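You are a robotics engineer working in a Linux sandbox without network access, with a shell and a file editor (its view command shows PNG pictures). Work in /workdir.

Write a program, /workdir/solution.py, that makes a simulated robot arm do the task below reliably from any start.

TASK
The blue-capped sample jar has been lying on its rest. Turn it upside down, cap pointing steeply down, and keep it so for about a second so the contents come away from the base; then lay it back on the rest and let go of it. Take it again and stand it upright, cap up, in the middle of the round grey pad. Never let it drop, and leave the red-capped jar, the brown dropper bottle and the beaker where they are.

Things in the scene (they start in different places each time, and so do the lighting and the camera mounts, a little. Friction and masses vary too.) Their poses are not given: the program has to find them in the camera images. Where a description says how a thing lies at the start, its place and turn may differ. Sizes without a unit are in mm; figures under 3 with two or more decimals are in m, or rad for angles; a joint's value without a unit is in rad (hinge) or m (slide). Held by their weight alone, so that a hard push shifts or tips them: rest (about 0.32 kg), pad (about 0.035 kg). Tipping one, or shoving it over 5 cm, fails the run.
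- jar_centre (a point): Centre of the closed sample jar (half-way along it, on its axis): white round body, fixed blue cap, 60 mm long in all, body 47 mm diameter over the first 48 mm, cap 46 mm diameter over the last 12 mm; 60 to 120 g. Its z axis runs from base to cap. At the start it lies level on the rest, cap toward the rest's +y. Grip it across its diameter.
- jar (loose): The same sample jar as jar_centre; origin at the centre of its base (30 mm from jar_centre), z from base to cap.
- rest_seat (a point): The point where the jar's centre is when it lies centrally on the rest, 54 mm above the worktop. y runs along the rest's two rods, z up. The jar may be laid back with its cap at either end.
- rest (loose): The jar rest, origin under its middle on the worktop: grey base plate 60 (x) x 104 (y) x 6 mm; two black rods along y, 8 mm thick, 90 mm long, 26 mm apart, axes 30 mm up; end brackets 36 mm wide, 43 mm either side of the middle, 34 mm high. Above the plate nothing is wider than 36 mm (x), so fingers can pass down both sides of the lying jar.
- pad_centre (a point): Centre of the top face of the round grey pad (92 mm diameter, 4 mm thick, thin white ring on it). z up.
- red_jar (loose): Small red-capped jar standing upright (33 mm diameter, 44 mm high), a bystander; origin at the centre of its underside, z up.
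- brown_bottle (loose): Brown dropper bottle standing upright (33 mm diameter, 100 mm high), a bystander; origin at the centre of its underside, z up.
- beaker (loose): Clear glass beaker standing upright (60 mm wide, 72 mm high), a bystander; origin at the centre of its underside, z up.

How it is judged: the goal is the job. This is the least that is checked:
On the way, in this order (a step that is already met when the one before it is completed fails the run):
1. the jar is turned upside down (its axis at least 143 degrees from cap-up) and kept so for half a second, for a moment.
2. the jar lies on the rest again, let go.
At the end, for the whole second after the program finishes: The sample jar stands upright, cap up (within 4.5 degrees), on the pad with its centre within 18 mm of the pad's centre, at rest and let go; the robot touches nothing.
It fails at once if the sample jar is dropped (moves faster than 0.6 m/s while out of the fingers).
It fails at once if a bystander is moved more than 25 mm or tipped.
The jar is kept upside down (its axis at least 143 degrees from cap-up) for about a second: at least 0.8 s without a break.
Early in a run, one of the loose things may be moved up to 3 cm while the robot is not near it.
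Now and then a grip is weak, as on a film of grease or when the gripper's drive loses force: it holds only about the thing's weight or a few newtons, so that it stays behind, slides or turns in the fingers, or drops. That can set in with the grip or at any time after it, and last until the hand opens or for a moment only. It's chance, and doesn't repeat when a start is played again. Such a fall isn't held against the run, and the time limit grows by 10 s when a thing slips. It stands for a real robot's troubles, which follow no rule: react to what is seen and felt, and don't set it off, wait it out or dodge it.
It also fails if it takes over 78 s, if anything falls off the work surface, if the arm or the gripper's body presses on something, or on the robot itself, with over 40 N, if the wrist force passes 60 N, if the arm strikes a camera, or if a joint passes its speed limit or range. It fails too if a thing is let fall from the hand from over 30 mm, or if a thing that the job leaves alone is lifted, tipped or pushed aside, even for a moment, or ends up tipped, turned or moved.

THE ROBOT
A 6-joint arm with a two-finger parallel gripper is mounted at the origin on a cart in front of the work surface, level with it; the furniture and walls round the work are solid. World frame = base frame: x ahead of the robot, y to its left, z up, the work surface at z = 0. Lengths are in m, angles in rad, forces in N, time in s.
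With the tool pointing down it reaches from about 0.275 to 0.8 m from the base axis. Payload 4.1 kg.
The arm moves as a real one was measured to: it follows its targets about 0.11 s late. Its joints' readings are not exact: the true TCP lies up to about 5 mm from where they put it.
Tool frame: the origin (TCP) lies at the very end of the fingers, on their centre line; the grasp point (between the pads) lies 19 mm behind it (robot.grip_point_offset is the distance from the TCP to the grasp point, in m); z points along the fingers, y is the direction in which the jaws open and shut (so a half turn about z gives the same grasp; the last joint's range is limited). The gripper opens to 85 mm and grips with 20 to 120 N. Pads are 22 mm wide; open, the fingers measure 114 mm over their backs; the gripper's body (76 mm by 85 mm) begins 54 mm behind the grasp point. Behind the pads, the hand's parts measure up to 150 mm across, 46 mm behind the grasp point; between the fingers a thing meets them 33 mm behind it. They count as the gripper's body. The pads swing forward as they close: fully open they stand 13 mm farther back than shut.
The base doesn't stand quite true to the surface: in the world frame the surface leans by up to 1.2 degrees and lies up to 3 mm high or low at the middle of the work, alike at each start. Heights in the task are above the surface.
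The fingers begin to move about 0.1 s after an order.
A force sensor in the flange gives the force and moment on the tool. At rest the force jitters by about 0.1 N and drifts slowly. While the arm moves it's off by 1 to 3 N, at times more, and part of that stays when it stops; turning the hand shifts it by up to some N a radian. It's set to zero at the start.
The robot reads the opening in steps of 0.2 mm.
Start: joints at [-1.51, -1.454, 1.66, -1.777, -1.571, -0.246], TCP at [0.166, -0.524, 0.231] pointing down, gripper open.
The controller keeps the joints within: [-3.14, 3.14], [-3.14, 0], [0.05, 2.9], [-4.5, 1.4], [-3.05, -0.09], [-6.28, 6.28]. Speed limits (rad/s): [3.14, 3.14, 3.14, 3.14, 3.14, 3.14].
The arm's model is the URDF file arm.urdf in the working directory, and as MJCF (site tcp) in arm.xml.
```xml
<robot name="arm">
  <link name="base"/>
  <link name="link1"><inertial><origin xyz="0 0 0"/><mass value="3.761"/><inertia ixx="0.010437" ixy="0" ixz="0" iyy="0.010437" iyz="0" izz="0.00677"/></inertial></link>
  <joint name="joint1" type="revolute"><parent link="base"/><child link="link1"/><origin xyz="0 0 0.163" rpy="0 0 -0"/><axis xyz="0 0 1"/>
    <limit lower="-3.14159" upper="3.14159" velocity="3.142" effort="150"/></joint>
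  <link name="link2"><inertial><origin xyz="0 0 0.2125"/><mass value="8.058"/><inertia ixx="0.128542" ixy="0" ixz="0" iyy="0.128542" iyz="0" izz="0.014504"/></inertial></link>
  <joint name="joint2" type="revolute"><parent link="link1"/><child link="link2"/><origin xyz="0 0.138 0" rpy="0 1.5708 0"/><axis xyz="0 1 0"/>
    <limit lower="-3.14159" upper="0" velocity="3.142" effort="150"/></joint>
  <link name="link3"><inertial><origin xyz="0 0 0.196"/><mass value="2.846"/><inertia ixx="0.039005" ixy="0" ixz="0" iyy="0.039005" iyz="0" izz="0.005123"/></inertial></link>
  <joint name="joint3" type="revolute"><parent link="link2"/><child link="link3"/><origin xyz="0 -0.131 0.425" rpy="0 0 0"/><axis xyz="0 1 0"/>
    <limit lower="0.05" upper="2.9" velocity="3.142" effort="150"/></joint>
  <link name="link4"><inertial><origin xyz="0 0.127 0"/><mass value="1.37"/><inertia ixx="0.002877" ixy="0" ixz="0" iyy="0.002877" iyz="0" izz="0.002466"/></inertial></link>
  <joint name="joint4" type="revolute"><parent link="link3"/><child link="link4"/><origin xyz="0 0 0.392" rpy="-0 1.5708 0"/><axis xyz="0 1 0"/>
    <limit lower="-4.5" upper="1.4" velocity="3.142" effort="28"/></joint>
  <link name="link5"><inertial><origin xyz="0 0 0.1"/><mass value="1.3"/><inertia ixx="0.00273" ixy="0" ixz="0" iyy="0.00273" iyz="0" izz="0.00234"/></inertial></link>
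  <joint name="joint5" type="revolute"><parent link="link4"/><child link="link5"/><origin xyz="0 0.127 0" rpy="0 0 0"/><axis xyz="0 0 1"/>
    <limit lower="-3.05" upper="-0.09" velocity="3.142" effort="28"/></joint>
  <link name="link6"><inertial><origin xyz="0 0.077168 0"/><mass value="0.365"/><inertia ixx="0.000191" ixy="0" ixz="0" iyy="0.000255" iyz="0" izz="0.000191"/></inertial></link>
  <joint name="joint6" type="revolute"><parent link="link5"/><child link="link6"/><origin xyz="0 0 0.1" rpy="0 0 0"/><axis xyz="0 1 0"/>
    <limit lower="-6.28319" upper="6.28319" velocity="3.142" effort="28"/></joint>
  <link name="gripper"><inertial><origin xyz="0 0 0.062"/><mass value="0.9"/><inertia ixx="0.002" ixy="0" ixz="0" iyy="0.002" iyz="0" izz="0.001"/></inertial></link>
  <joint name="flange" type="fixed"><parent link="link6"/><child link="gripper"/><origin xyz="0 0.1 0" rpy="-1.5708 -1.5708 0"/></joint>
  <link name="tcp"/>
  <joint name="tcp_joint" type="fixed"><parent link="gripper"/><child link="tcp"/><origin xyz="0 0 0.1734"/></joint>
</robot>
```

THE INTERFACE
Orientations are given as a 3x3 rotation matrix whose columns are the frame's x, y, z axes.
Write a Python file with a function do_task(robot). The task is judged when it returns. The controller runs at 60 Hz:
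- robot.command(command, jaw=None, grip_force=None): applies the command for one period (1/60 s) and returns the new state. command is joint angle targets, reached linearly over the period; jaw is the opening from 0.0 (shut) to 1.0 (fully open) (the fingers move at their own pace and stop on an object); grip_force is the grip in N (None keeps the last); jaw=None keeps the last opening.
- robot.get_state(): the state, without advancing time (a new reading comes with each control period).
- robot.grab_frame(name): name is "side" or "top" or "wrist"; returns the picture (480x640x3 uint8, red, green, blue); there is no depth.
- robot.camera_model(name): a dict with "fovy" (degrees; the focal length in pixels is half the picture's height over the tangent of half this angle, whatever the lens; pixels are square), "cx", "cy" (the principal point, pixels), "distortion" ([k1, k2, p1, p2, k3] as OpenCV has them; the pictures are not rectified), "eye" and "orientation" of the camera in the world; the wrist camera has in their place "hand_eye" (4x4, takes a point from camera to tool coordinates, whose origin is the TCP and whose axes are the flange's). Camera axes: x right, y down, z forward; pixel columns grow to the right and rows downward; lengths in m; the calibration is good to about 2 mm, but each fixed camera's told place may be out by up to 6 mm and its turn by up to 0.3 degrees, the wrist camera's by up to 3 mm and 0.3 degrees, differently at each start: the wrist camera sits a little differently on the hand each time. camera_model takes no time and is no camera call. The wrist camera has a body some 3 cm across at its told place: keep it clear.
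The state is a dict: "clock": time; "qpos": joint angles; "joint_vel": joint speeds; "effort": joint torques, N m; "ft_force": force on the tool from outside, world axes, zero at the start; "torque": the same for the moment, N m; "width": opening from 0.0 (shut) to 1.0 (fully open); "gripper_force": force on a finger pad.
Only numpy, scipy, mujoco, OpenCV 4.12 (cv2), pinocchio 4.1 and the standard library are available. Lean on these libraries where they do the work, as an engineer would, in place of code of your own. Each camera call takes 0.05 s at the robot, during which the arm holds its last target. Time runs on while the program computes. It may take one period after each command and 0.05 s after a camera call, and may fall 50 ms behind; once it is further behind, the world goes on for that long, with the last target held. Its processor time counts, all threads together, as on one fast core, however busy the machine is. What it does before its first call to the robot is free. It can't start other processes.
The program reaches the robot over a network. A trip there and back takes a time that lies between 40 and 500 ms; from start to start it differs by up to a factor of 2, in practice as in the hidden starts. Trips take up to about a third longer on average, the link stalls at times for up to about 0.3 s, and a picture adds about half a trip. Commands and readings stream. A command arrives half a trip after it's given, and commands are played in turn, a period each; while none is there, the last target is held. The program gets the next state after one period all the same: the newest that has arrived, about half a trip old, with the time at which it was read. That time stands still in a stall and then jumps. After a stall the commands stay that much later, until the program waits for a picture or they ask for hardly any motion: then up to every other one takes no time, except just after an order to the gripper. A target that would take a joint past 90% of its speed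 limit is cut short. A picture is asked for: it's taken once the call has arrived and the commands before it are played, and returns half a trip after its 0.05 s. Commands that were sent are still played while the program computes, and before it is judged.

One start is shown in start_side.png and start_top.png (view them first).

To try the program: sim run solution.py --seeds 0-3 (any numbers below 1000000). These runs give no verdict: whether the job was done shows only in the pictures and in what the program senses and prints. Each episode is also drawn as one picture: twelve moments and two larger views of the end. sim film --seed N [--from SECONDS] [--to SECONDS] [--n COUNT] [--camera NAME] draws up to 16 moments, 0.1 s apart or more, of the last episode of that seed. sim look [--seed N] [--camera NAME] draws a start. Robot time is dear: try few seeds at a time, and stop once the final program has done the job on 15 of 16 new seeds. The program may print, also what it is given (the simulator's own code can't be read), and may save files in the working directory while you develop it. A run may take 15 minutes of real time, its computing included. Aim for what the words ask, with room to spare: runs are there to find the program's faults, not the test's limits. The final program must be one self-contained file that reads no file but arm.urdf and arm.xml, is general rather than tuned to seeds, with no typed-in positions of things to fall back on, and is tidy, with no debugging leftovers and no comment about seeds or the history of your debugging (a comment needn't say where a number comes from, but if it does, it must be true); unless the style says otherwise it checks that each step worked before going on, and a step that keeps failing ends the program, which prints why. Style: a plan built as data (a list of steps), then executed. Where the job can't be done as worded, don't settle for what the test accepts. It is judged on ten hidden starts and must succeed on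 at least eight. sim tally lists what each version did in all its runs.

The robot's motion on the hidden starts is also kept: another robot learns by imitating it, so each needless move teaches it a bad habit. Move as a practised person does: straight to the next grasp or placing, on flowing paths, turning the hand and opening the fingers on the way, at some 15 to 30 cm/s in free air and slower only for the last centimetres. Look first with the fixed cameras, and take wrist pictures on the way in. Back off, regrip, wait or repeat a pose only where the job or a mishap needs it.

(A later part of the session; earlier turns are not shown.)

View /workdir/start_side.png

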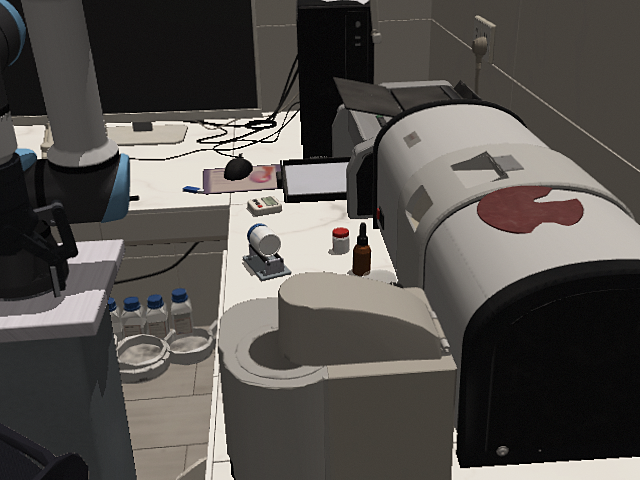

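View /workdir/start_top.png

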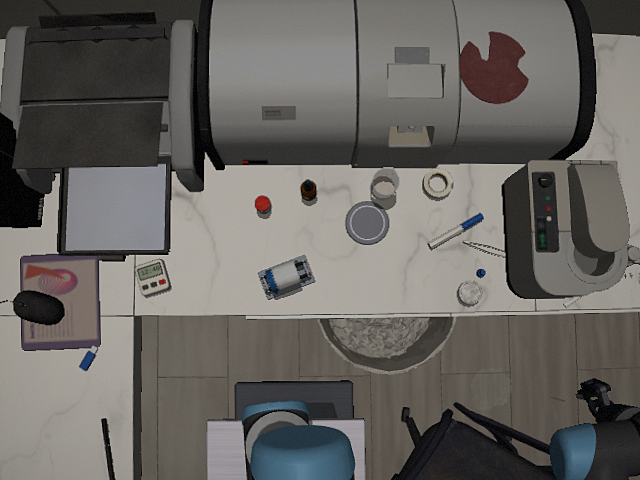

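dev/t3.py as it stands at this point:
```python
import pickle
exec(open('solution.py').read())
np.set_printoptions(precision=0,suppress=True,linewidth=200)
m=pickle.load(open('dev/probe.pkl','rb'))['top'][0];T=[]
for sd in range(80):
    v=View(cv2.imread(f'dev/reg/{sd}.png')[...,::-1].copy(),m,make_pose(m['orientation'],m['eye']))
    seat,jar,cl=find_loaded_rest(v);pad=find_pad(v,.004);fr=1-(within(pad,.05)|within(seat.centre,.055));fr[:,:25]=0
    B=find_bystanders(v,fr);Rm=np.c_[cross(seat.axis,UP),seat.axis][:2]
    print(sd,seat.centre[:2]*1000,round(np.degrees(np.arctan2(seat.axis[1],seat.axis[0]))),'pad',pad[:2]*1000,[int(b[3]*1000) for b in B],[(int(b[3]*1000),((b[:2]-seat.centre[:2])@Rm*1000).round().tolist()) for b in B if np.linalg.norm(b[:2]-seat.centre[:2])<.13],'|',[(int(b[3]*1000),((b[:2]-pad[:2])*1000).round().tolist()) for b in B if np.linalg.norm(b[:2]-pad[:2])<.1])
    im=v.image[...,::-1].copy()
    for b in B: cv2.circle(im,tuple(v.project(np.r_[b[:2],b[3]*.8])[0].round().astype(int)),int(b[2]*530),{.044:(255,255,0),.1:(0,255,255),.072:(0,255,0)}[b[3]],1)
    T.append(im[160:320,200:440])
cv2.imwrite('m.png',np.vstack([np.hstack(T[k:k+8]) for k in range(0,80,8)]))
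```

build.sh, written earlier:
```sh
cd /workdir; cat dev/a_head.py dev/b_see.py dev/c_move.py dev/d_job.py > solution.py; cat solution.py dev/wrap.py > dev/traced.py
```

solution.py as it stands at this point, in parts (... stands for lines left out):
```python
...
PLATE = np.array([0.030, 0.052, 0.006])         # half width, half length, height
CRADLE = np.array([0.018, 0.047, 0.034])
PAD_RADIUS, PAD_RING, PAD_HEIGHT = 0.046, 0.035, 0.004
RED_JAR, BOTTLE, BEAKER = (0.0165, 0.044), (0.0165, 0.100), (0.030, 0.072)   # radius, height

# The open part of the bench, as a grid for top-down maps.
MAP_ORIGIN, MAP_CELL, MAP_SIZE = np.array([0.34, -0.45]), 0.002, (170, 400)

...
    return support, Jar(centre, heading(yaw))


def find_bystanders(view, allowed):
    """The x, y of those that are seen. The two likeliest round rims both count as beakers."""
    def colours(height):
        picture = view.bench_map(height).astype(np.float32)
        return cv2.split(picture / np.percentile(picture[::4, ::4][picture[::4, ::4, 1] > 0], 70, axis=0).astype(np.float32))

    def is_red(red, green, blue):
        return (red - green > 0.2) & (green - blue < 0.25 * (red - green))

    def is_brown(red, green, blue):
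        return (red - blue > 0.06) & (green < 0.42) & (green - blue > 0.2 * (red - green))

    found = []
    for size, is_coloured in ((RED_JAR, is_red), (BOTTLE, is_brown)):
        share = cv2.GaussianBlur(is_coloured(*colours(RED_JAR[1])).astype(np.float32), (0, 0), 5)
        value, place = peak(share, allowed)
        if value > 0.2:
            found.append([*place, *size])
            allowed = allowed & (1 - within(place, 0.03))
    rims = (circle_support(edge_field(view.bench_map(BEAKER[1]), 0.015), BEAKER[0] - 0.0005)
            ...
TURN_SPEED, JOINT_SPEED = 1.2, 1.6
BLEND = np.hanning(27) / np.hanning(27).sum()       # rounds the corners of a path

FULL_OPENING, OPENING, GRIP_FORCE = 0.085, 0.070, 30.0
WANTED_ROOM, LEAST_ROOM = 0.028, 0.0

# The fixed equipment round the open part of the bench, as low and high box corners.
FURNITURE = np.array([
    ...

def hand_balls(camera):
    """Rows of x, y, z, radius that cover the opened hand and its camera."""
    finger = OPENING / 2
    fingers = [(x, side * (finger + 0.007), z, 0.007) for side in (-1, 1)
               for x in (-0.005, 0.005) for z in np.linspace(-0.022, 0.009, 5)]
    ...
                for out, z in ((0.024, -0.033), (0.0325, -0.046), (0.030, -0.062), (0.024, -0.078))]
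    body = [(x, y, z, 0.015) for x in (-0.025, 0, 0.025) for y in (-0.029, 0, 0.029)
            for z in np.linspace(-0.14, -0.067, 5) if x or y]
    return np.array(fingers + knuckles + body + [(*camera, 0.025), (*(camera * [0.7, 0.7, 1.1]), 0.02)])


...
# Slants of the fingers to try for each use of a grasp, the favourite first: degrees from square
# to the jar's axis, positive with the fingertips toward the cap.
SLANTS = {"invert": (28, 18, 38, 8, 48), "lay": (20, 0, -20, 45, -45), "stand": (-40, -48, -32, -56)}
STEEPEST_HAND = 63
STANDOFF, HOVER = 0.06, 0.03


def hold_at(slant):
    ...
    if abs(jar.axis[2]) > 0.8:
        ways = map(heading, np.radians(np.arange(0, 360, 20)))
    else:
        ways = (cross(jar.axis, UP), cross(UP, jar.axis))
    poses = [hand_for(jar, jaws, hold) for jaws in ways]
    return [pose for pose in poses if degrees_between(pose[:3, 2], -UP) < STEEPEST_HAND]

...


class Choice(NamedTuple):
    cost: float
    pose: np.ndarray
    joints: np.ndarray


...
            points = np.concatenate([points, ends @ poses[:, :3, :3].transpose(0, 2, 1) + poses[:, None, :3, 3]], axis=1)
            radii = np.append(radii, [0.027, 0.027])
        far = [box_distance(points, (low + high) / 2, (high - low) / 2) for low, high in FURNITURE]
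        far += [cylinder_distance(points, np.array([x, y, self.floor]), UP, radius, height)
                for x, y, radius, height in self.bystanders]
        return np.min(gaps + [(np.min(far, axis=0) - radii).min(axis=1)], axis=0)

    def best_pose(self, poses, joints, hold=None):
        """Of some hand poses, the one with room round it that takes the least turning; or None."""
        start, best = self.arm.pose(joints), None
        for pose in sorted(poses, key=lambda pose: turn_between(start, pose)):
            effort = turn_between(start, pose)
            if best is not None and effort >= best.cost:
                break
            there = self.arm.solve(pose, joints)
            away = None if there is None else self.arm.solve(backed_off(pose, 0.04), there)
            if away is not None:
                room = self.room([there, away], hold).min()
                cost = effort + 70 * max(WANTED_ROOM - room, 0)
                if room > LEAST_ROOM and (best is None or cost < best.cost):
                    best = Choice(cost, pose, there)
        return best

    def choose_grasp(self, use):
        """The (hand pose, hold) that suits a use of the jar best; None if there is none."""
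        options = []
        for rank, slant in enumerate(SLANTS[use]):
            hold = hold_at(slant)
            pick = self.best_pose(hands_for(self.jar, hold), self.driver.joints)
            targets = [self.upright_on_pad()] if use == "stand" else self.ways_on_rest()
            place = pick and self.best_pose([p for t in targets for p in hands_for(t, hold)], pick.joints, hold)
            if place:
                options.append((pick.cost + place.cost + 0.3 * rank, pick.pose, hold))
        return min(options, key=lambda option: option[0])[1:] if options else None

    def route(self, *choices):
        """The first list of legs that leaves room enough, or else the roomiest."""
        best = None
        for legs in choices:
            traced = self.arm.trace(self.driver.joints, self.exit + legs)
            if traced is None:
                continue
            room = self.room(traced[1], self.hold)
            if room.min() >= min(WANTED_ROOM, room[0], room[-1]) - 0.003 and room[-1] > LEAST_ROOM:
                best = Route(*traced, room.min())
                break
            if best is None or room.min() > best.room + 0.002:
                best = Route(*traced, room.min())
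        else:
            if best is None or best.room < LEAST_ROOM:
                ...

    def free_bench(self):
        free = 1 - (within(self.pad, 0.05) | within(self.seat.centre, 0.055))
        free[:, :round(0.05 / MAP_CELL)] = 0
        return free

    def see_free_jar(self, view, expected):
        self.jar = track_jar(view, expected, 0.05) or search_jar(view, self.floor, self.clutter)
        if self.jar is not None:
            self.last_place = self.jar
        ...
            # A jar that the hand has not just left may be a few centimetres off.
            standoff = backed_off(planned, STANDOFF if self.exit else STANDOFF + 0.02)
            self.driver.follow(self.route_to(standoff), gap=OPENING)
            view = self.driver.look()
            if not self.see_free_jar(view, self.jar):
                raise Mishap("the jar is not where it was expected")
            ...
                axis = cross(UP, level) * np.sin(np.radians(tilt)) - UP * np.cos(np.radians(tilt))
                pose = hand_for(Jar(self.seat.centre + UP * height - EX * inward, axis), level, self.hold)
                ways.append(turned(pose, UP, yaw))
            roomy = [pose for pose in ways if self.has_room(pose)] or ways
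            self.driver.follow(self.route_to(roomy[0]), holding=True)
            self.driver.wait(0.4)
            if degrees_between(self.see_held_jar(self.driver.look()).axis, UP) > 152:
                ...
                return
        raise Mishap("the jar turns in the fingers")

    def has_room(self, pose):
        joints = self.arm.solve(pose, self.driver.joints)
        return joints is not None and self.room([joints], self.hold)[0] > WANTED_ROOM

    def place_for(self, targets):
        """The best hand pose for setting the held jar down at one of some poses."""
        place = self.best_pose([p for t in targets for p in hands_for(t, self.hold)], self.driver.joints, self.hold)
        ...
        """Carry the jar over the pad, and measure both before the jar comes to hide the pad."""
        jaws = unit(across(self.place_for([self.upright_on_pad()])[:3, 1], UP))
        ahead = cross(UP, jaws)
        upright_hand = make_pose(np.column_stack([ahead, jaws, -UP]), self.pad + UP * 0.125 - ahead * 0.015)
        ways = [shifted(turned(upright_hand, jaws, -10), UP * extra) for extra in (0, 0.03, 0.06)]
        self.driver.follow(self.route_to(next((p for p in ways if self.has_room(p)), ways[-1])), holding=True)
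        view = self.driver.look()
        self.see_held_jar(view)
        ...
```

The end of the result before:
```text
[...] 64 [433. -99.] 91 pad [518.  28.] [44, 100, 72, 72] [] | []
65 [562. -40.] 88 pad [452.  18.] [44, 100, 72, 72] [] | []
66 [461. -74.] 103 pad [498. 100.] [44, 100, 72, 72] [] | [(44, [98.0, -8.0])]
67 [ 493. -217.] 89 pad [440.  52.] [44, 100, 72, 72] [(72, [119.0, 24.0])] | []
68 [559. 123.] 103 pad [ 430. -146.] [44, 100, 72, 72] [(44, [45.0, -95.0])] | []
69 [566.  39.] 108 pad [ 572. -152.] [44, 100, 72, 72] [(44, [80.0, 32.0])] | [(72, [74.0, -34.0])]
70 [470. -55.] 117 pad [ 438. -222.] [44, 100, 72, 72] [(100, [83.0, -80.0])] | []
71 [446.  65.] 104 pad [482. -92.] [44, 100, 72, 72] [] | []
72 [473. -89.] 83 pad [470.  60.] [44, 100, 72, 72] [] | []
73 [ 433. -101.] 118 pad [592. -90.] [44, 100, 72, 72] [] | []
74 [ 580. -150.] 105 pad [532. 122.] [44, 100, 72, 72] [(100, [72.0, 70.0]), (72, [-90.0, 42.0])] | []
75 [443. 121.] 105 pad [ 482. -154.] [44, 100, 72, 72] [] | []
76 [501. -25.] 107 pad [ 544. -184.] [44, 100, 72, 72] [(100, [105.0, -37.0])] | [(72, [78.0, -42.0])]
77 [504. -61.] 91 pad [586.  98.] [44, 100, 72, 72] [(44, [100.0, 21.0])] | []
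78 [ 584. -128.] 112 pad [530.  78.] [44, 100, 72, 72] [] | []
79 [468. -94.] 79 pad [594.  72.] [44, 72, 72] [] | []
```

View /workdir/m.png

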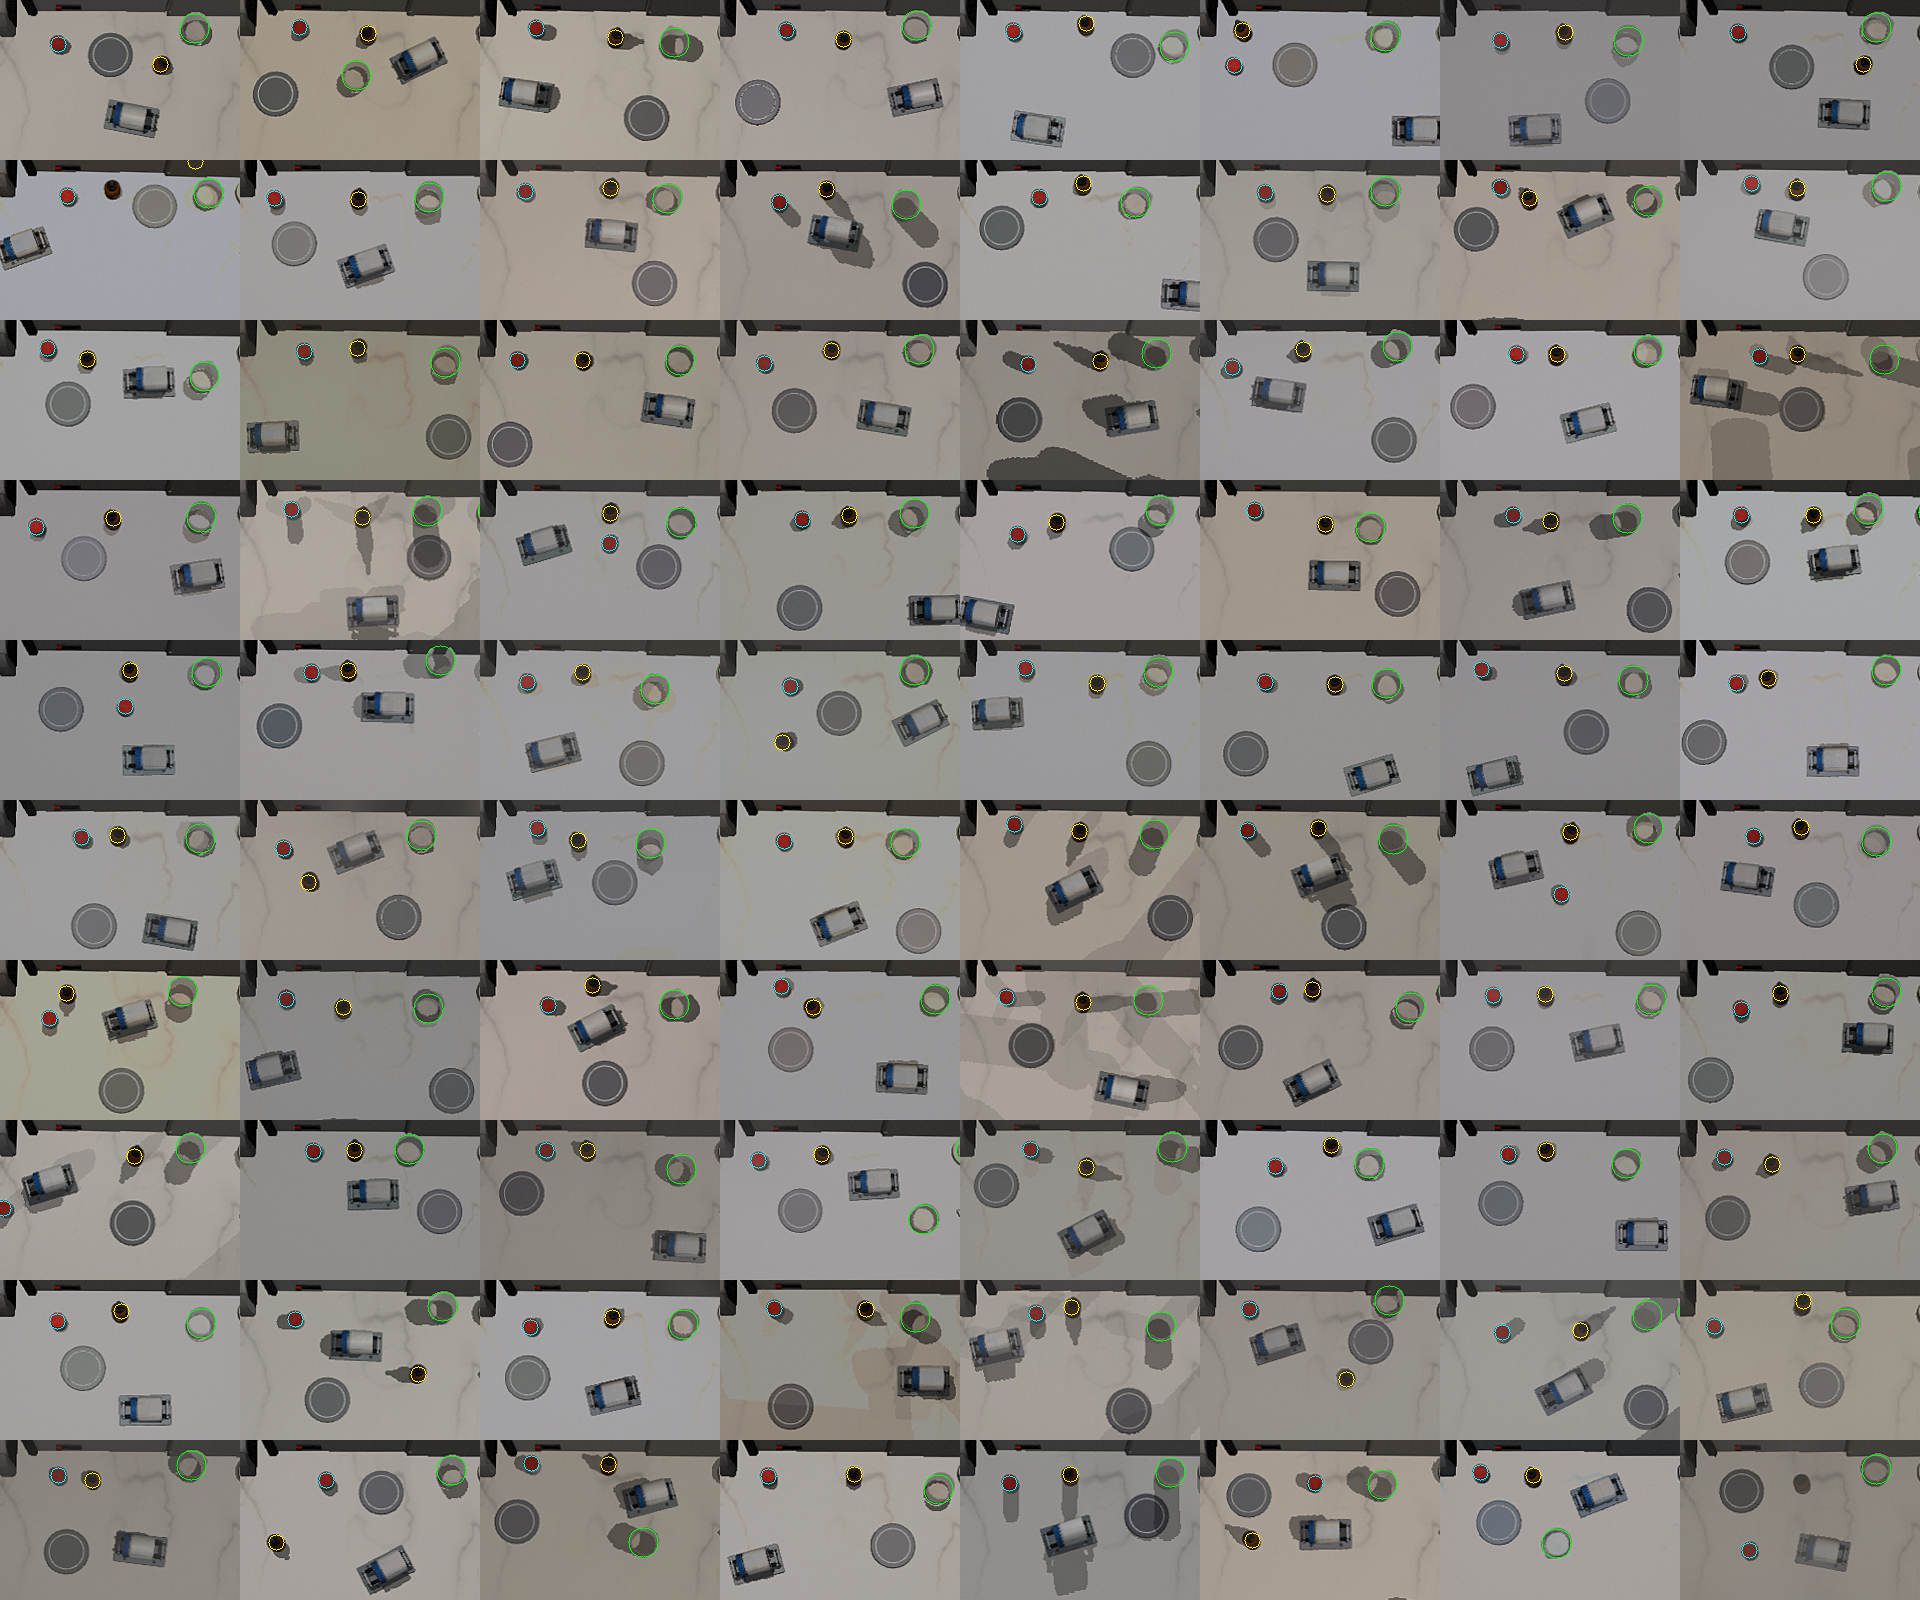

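```bash
cd /workdir; cat > dev/ed.py <<'E'
def sub(f,a,b):
    s=open(f'/workdir/dev/{f}.py').read(); assert s.count(a)==1,(s.count(a),a); open(f'/workdir/dev/{f}.py','w').write(s.replace(a,b))
def cut(f,a,b,new):
    s=open(f'/workdir/dev/{f}.py').read(); i=s.index(a); j=s.index(b,i); open(f'/workdir/dev/{f}.py','w').write(s[:i]+new+s[j:])
E
cd dev; python - <<'E'
from ed import *
cut('b_see','def find_bystanders','    rims = (','''def find_bystanders(view, allowed):
    """Rows of x, y, radius, height of those that are seen. Two round rims may count as beakers."""
    def redness(red, green, blue):
        return (red - green > 0.2) & (green - blue < 0.25 * (red - green))

    def brownness(red, green, blue):
        return np.clip((0.65 - green) / 0.3, 0, 1) * np.clip((red - blue) / 0.08, 0, 1)

    found = []
    for size, height, colour in ((RED_JAR, RED_JAR[1], redness), (BOTTLE, 0.035, brownness)):
        picture = view.bench_map(height)
        white = np.percentile(picture[picture[..., 1] > 0][::16], 70, axis=0)
        share = colour(*cv2.split(picture / white)).astype(np.float32)
        value, place = peak(cv2.GaussianBlur(share, (0, 0), 5) - cv2.GaussianBlur(share, (0, 0), 12), allowed)
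        if value > 0.1:
            found.append([*place, *size])
            allowed = allowed & (1 - within(place, 0.03))
''')
cut('c_move','    finger = OPENING / 2','    body = [','''    half = OPENING / 2
    # Half width, distance out from the pad and distance ahead of the grasp point, along a finger.
    finger = [(0.004, 0.007, z) for z in np.linspace(-0.020, 0.008, 5)]
    finger += [(0.007, 0.016, -0.029), (0.007, 0.0255, -0.040), (0.007, 0.027, -0.055), (0.007, 0.029, -0.070),
               (0.007, 0.030, -0.085), (0.013, 0.006, -0.036), (0.013, -0.002, -0.048)]
    fingers = [(a * x, b * (half + out), z, 0.0075) for a, b in product((-1, 1), repeat=2) for x, out, z in finger]
''')
sub('c_move','fingers + knuckles + body','fingers + body')
sub('c_move','0.085, 0.070, 30.0','0.085, 0.066, 30.0')
sub('c_move','0.028, 0.0\n','0.025, 0.0\n')
sub('a_head','# radius, height\n','# radius, height\nBOTTLE_SHOULDER, BOTTLE_NECK = 0.065, 0.011     # it is no wider than this radius above this height\n')
sub('d_job','''        far += [cylinder_distance(points, np.array([x, y, self.floor]), UP, radius, height)
                for x, y, radius, height in self.bystanders]
''','''        for x, y, *size in self.bystanders:
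            parts = [(BOTTLE[0], BOTTLE_SHOULDER), (BOTTLE_NECK, BOTTLE[1])] if tuple(size) == BOTTLE else [size]
            far += [cylinder_distance(points, np.array([x, y, self.floor]), UP, *part) for part in parts]
''')
sub('d_job','''        ways = (cross(jar.axis, UP), cross(UP, jar.axis))
''','''        level = unit(cross(jar.axis, UP))
        ways = [sign * (level + UP * np.tan(np.radians(lean))) for sign in (1, -1) for lean in (0, LEAN, -LEAN)]
''')
sub('d_job','STEEPEST_HAND = 63\n','STEEPEST_HAND = 63\nLEAN = 15       # how far the hand can roll about the lying jar with the fingers clear of the rods\n')
cut('d_job','    def best_pose','    def route(','''    def best_pose(self, poses, joints, hold=None):
        """Of some hand poses, the one with room round it that takes the least turning; or None."""
        start, best = self.arm.pose(joints), None
        efforts = [turn_between(start, pose) + abs(pose[2, 1]) for pose in poses]
        for effort, pose in sorted(zip(efforts, poses), key=lambda pair: pair[0]):
            if best is not None and (effort >= best.cost or effort > min(efforts) + 2.0):
                break
            there = self.arm.solve(pose, joints)
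            away = None if there is None else self.arm.solve(backed_off(pose, 0.04), there)
            if away is not None:
                room = self.room([there, away], hold).min()
                cost = effort + 90 * max(WANTED_ROOM - room, 0)
                if room > LEAST_ROOM and (best is None or cost < best.cost):
                    best = Choice(cost, room, pose, there)
        return best

    def roomy_pose(self, poses):
        """The first of some hand poses with room enough round it, or else the roomiest."""
        rooms = []
        for pose in poses:
            joints = self.arm.solve(pose, self.driver.joints)
            rooms.append(-1 if joints is None else self.room([joints], self.hold)[0])
            if rooms[-1] > WANTED_ROOM:
                break
        return poses[np.argmax(rooms)]

    def choose_grasp(self, use):
        """The (hand pose, hold) that suits a use of the jar best; None if there is none."""
        options = []
        targets = [self.upright_on_pad()] if use == "stand" else self.ways_on_rest()
        for rank, slant in enumerate(SLANTS[use]):
            hold = hold_at(slant)
            pick = self.best_pose([p for p in hands_for(self.jar, hold) if p[:3, 0] @ self.jar.axis > 0], self.driver.joints)
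            place = pick and self.best_pose([p for t in targets for p in hands_for(t, hold)], pick.joints, hold)
            if place:
                options.append((pick.cost + place.cost + 0.2 * rank, pick.pose, hold))
                if min(pick.room, place.room) > WANTED_ROOM - 0.005:
                    break
        return min(options, key=lambda option: option[0])[1:] if options else None

''')
sub('d_job','[p for p in hands_for(self.jar, hold) if p[:3, 0] @ self.jar.axis > 0]','hands_for(self.jar, hold)')
sub('d_job','    cost: float\n','    cost: float\n    room: float\n')
cut('d_job','    def has_room','    def place_for','')
sub('d_job','''            roomy = [pose for pose in ways if self.has_room(pose)] or ways
            self.driver.follow(self.route_to(roomy[0]), holding=True)''','''            self.driver.follow(self.route_to(self.roomy_pose(ways)), holding=True)''')
cut('d_job','        upright_hand =','        view = self.driver.look()','''        straight_down = make_pose(np.column_stack([ahead, jaws, -UP]), self.pad)
        ways = []
        for height, tilt, inward in product((0.125, 0.165), (-10, 10, 30), (0, 0.04)):
            pose = shifted(turned(straight_down, jaws, tilt), UP * height - EX * inward)
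            eye = (pose @ self.arm.camera)[:3, 3] - self.pad + EX * inward
            # The pad shows best just beyond the held jar, nearly in line with the fingers.
            ways.append(shifted(pose, -ahead * (eye @ ahead + eye[2] * np.tan(np.radians(tilt - 6)))))
        self.driver.follow(self.route_to(self.roomy_pose(ways)), holding=True)
''')
sub('d_job','''        free[:, :round(0.05 / MAP_CELL)] = 0
''','''        free[:, :round(0.05 / MAP_CELL)] = 0
        for box in FURNITURE:
            low, high = np.rint((box[:, :2] + [[-0.005], [0.005]] - MAP_ORIGIN) / MAP_CELL).astype(int).tolist()
            cv2.rectangle(free, low, high, 0, -1)
''')
E
cd ..; sh dev/build.sh; sed -i 's#dev/tops/#dev/reg/#; s/range(42)/range(80)/' dev/dry.py; python dev/dry.py
sed -i 's/fr\[:,:25\]=0/j=Job.__new__(Job);j.pad=pad;j.seat=seat;fr=j.free_bench()/' dev/t3.py; python dev/t3.py | grep -v '44, 100, 72, 72'
```

View /workdir/m.png

```text
0 4 T 16.3 cpu 0.7 vmax 1.6199999999999999 travel 23.3 [28, 28, -40] [54, 31, 28, 28, 30, 36, 26, 22, 27] 
1 4 T 16.5 cpu 0.86 vmax 1.6199999999999999 travel 29.1 [18, 18, -32] [24, 29, 29, 25, 25, 32, 32, 32, 36] 
2 4 T 16.3 cpu 0.69 vmax 1.2 travel 25.0 [28, 28, -40] [70, 36, 27, 27, 22, 22, 27, 34, 32] 
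3 4 T 16.3 cpu 0.65 vmax 1.38 travel 23.8 [28, 28, -40] [29, 36, 43, 41, 36, 36, 49, 40, 36] 
4 4 T 17.4 cpu 1.05 vmax 1.6199999999999999 travel 26.7 [28, 28, -40] [70, 36, 37, 37, 36, 36, 35, 15, 18] 
5 4 T 16.0 cpu 0.71 vmax 1.26 travel 24.2 [28, 28, -40] [36, 36, 42, 42, 36, 36, 29, 29, 36] 
6 4 T 15.6 cpu 0.62 vmax 1.2 travel 22.3 [28, 28, -40] [67, 36, 26, 26, 36, 36, 42, 30, 32] 
7 4 T 15.8 cpu 0.66 vmax 1.5599999999999998 travel 25.3 [28, 28, -40] [62, 29, 26, 25, 26, 35, 34, 34, 36] 
8 4 T 18.2 cpu 0.78 vmax 1.6199999999999999 travel 26.7 [28, 28, -40] [47, 29, 24, 22, 22, 28, 28, 22, 23] 
9 4 T 15.7 cpu 0.7 vmax 1.6199999999999999 travel 26.5 [28, 28, -40] [50, 36, 37, 37, 36, 36, 52, 39, 36] 
10 4 T 15.4 cpu 0.95 vmax 1.3199999999999998 travel 21.2 [28, 28, -40] [48, 18, 18, 18, 18, 17, 17, 32, 33] 
11 4 T 15.9 cpu 0.86 vmax 1.26 travel 21.2 [28, 28, -40] [58, 21, 21, 20, 20, 9, 9, 48, 36] 
12 4 T 16.2 cpu 0.73 vmax 1.6199999999999999 travel 25.0 [28, 28, -40] [29, 32, 33, 32, 36, 36, 51, 32, 32] 
13 4 T 15.4 cpu 0.6 vmax 1.3199999999999998 travel 22.3 [28, 28, -40] [67, 36, 43, 43, 36, 36, 42, 24, 27] 
14 4 T 16.0 cpu 0.86 vmax 1.6199999999999999 travel 27.4 [8, 8, -40] [38, 24, 24, 20, 20, 23, 23, 24, 28] 
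15 4 T 15.6 cpu 0.93 vmax 1.38 travel 21.4 [28, 28, -40] [44, 8, 8, 6, 7, 13, 13, 67, 36] 
16 4 T 15.6 cpu 0.79 vmax 1.6199999999999999 travel 24.3 [18, 18, -40] [24, 24, 24, 29, 36, 20, 20, 30, 30] 
17 4 T 16.7 cpu 0.63 vmax 1.2 travel 24.0 [28, 28, -40] [70, 36, 35, 35, 36, 35, 35, 33, 35] 
18 4 T 16.0 cpu 1.0 vmax 1.3199999999999998 travel 21.5 [28, 28, -40] [30, 17, 17, 18, 18, 19, 19, 69, 36] 
19 4 T 15.3 cpu 0.6 vmax 1.26 travel 20.7 [28, 28, -40] [46, 36, 43, 43, 36, 36, 42, 28, 29] 
20 4 T 15.7 cpu 0.59 vmax 1.2 travel 23.0 [28, 28, -40] [27, 35, 35, 28, 33, 34, 34, 30, 36] 
21 4 T 15.8 cpu 0.78 vmax 1.38 travel 24.1 [18, 18, -40] [55, 23, 23, 21, 19, 19, 30, 56, 36] 
22 4 T 15.8 cpu 0.61 vmax 1.26 travel 23.6 [28, 28, -40] [47, 36, 38, 38, 36, 36, 37, 37, 36] 
23 4 T 16.5 cpu 0.73 vmax 1.26 travel 21.9 [28, 28, -40] [53, 36, 29, 29, 6, 1, 1, 37, 36] 
24 4 T 16.4 cpu 0.77 vmax 1.6199999999999999 travel 27.6 [28, 28, -40] [27, 32, 32, 33, 34, 36, 37, 26, 26] 
25 4 T 15.8 cpu 0.64 vmax 1.26 travel 24.4 [28, 28, -40] [65, 36, 26, 26, 36, 36, 42, 27, 33] 
26 4 T 16.7 cpu 0.71 vmax 1.6199999999999999 travel 28.3 [28, 28, -40] [42, 35, 35, 33, 27, 20, 20, 32, 32] 
27 4 T 16.0 cpu 0.73 vmax 1.26 travel 23.7 [28, 28, -40] [37, 36, 42, 42, 36, 36, 54, 66, 36] 
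28 4 T 16.7 cpu 0.7 vmax 1.6199999999999999 travel 26.9 [28, 28, -40] [70, 36, 49, 49, 36, 35, 35, 29, 33] 
29 4 T 15.6 cpu 0.63 vmax 1.44 travel 23.0 [28, 28, -40] [48, 21, 21, 27, 32, 29, 29, 42, 36] 
30 4 T 15.9 cpu 0.64 vmax 1.26 travel 23.3 [28, 28, -40] [65, 36, 27, 27, 36, 36, 44, 51, 36] 
31 4 T 15.6 cpu 0.73 vmax 1.6199999999999999 travel 23.6 [28, 28, -40] [35, 24, 24, 18, 25, 18, 18, 30, 30] 
32 4 T 15.5 cpu 0.62 vmax 1.26 travel 22.6 [28, 28, -40] [64, 36, 26, 26, 36, 36, 31, 22, 36] 
33 4 T 15.6 cpu 0.67 vmax 1.26 travel 22.1 [28, 28, -32] [36, 36, 25, 25, 32, 21, 21, 40, 36] 
34 4 T 16.0 cpu 0.61 vmax 1.3199999999999998 travel 23.9 [28, 28, -40] [67, 36, 43, 43, 36, 36, 42, 25, 31] 
35 4 T 16.0 cpu 0.81 vmax 1.6199999999999999 travel 26.6 [28, 28, -40] [41, 24, 24, 19, 21, 26, 26, 23, 35] 
36 4 T 18.8 cpu 0.97 vmax 1.26 travel 25.2 [28, 28, -40] [37, 36, 27, 27, 26, 11, 11, 69, 36] 
37 4 T 15.9 cpu 0.49 vmax 1.5599999999999998 travel 24.6 [28, 28, -40] [49, 36, 44, 44, 36, 36, 56, 46, 36] 
38 4 T 16.0 cpu 0.44 vmax 1.2 travel 22.9 [28, 28, -40] [67, 36, 26, 26, 36, 36, 42, 39, 36] 
39 4 T 15.7 cpu 0.41 vmax 1.26 travel 22.2 [28, 28, -40] [63, 36, 27, 27, 36, 36, 43, 39, 36] 
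40 4 T 15.2 cpu 0.41 vmax 1.26 travel 21.2 [28, 28, -40] [59, 36, 25, 25, 36, 36, 42, 65, 36] 
41 4 T 15.7 cpu 0.6 vmax 1.6199999999999999 travel 24.3 [8, 8, -40] [30, 15, 15, 13, 13, 4, 4, 38, 36] 
42 4 T 16.8 cpu 0.49 vmax 1.6199999999999999 travel 27.7 [28, 28, -40] [53, 28, 28, 25, 29, 23, 23, 26, 26] 
43 4 T 15.8 cpu 0.49 vmax 1.6199999999999999 travel 26.8 [28, 28, -40] [63, 36, 37, 37, 36, 36, 51, 22, 27] 
44 4 T 16.0 cpu 0.47 vmax 1.6199999999999999 travel 26.6 [28, 28, -40] [49, 33, 33, 28, 29, 36, 51, 31, 33] 
45 4 T 15.5 cpu 0.58 vmax 1.6199999999999999 travel 25.3 [8, 8, -40] [55, 21, 21, 15, 19, 23, 23, 60, 36] 
46 4 T 16.4 cpu 0.46 vmax 1.44 travel 22.9 [28, 28, -40] [19, 19, 25, 25, 36, 36, 24, 69, 36] 
47 4 T 15.9 cpu 0.52 vmax 1.38 travel 21.0 [28, 28, -32] [67, 22, 22, 20, 26, 27, 27, 53, 36] 
48 4 T 15.6 cpu 0.47 vmax 1.6199999999999999 travel 24.8 [28, 28, -40] [25, 24, 24, 22, 22, 23, 23, 63, 36] 
49 4 T 16.8 cpu 0.49 vmax 1.2 travel 22.9 [28, 28, -40] [70, 36, 28, 28, 36, 34, 34, 49, 36] 
50 4 T 15.3 cpu 0.64 vmax 1.6199999999999999 travel 24.7 [8, 8, -40] [50, 17, 17, 8, 13, 18, 18, 48, 36] 
51 4 T 15.8 cpu 0.46 vmax 1.6199999999999999 travel 25.4 [28, 28, -40] [38, 36, 29, 29, 36, 36, 45, 27, 27] 
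52 4 T 15.3 cpu 0.43 vmax 1.26 travel 22.9 [28, 28, -40] [67, 36, 25, 25, 36, 36, 42, 42, 36] 
53 4 T 15.6 cpu 0.42 vmax 1.6199999999999999 travel 26.5 [28, 28, -40] [62, 36, 41, 41, 36, 36, 50, 37, 36] 
54 4 T 15.7 cpu 0.42 vmax 1.38 travel 23.8 [28, 28, -40] [30, 32, 32, 27, 35, 31, 31, 41, 36] 
55 4 T 16.2 cpu 0.64 vmax 1.3199999999999998 travel 22.3 [28, 28, -40] [29, 14, 14, 12, 13, 19, 19, 60, 36] 
56 4 T 16.8 cpu 0.5 vmax 1.5599999999999998 travel 26.4 [28, 28, -40] [40, 34, 28, 26, 25, 7, 7, 44, 36] 
57 4 T 15.9 cpu 0.47 vmax 1.44 travel 24.3 [28, 28, -40] [59, 30, 25, 25, 30, 12, 12, 69, 36] 
58 4 T 16.0 cpu 0.4 vmax 1.38 travel 24.5 [28, 28, -40] [25, 36, 32, 32, 36, 36, 33, 33, 33] 
59 4 T 15.4 cpu 0.4 vmax 1.6199999999999999 travel 22.8 [18, 18, -40] [23, 23, 24, 20, 30, 21, 21, 33, 36] 
60 4 T 16.0 cpu 0.44 vmax 1.6199999999999999 travel 28.9 [28, 28, -40] [55, 35, 35, 31, 35, 36, 36, 26, 35] 
61 4 T 16.2 cpu 0.43 vmax 1.5599999999999998 travel 24.3 [28, 28, -40] [23, 36, 45, 44, 36, 36, 36, 33, 36] 
62 4 T 16.0 cpu 0.46 vmax 1.2 travel 23.8 [28, 28, -40] [27, 36, 35, 35, 36, 36, 42, 31, 32] 
63 4 T 16.3 cpu 0.72 vmax 1.3199999999999998 travel 25.0 [28, 28, -40] [35, 17, 17, 13, 15, 20, 20, 37, 36] 
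64 4 T 15.3 cpu 0.49 vmax 1.26 travel 22.6 [28, 28, -40] [65, 36, 26, 26, 36, 36, 43, 40, 36] 
65 4 T 15.4 cpu 0.48 vmax 1.3199999999999998 travel 22.0 [28, 28, -40] [33, 32, 32, 29, 29, 36, 39, 52, 36] 
66 4 T 15.6 cpu 0.44 vmax 1.3199999999999998 travel 23.0 [28, 28, -40] [64, 36, 32, 32, 36, 36, 47, 27, 34] 
67 4 T 16.0 cpu 0.59 vmax 1.2 travel 22.5 [28, 28, -40] [28, 36, 34, 34, 36, 29, 29, 66, 36] 
68 4 T 18.6 cpu 0.77 vmax 1.44 travel 26.5 [28, 28, -40] [51, 28, 28, 24, 24, 5, 5, 46, 36] 
69 4 T 16.9 cpu 0.88 vmax 1.6199999999999999 travel 27.7 [28, 28, -40] [41, 32, 25, 25, 30, 28, 25, 6, 10] 
70 4 T 15.9 cpu 0.53 vmax 1.6199999999999999 travel 27.0 [28, 28, -40] [50, 36, 37, 21, 27, 36, 56, 51, 36] 
71 4 T 15.8 cpu 0.5 vmax 1.2 travel 22.3 [28, 28, -40] [67, 36, 25, 25, 36, 36, 42, 34, 35] 
72 4 T 15.2 cpu 0.45 vmax 1.2 travel 20.4 [28, 28, -40] [69, 36, 25, 25, 36, 36, 42, 47, 36] 
73 4 T 16.3 cpu 0.54 vmax 1.6199999999999999 travel 29.3 [28, 28, -40] [49, 36, 46, 46, 36, 36, 43, 36, 36] 
74 4 T 16.3 cpu 0.85 vmax 1.5599999999999998 travel 25.0 [28, 28, -32] [24, 21, 21, 18, 18, 10, 10, 30, 36] 
75 4 T 16.4 cpu 0.56 vmax 1.2 travel 23.0 [28, 28, -40] [69, 36, 27, 27, 36, 36, 42, 32, 34] 
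76 4 T 16.5 cpu 0.57 vmax 1.6199999999999999 travel 26.0 [28, 28, -40] [53, 29, 29, 26, 27, 36, 36, 28, 28] 
77 4 T 15.4 cpu 0.72 vmax 1.3199999999999998 travel 20.6 [28, 28, -32] [66, 36, 42, 40, 36, 7, 7, 9, 11] 
78 4 T 17.6 cpu 1.15 vmax 1.6199999999999999 travel 27.8 [8, 8, -40] [31, 25, 25, 20, 20, 17, 17, 28, 27] 
79 4 T 15.5 cpu 0.56 vmax 1.6199999999999999 travel 21.8 [28, 28, -40] [69, 36, 26, 26, 36, 36, 40, 19, 29]
```

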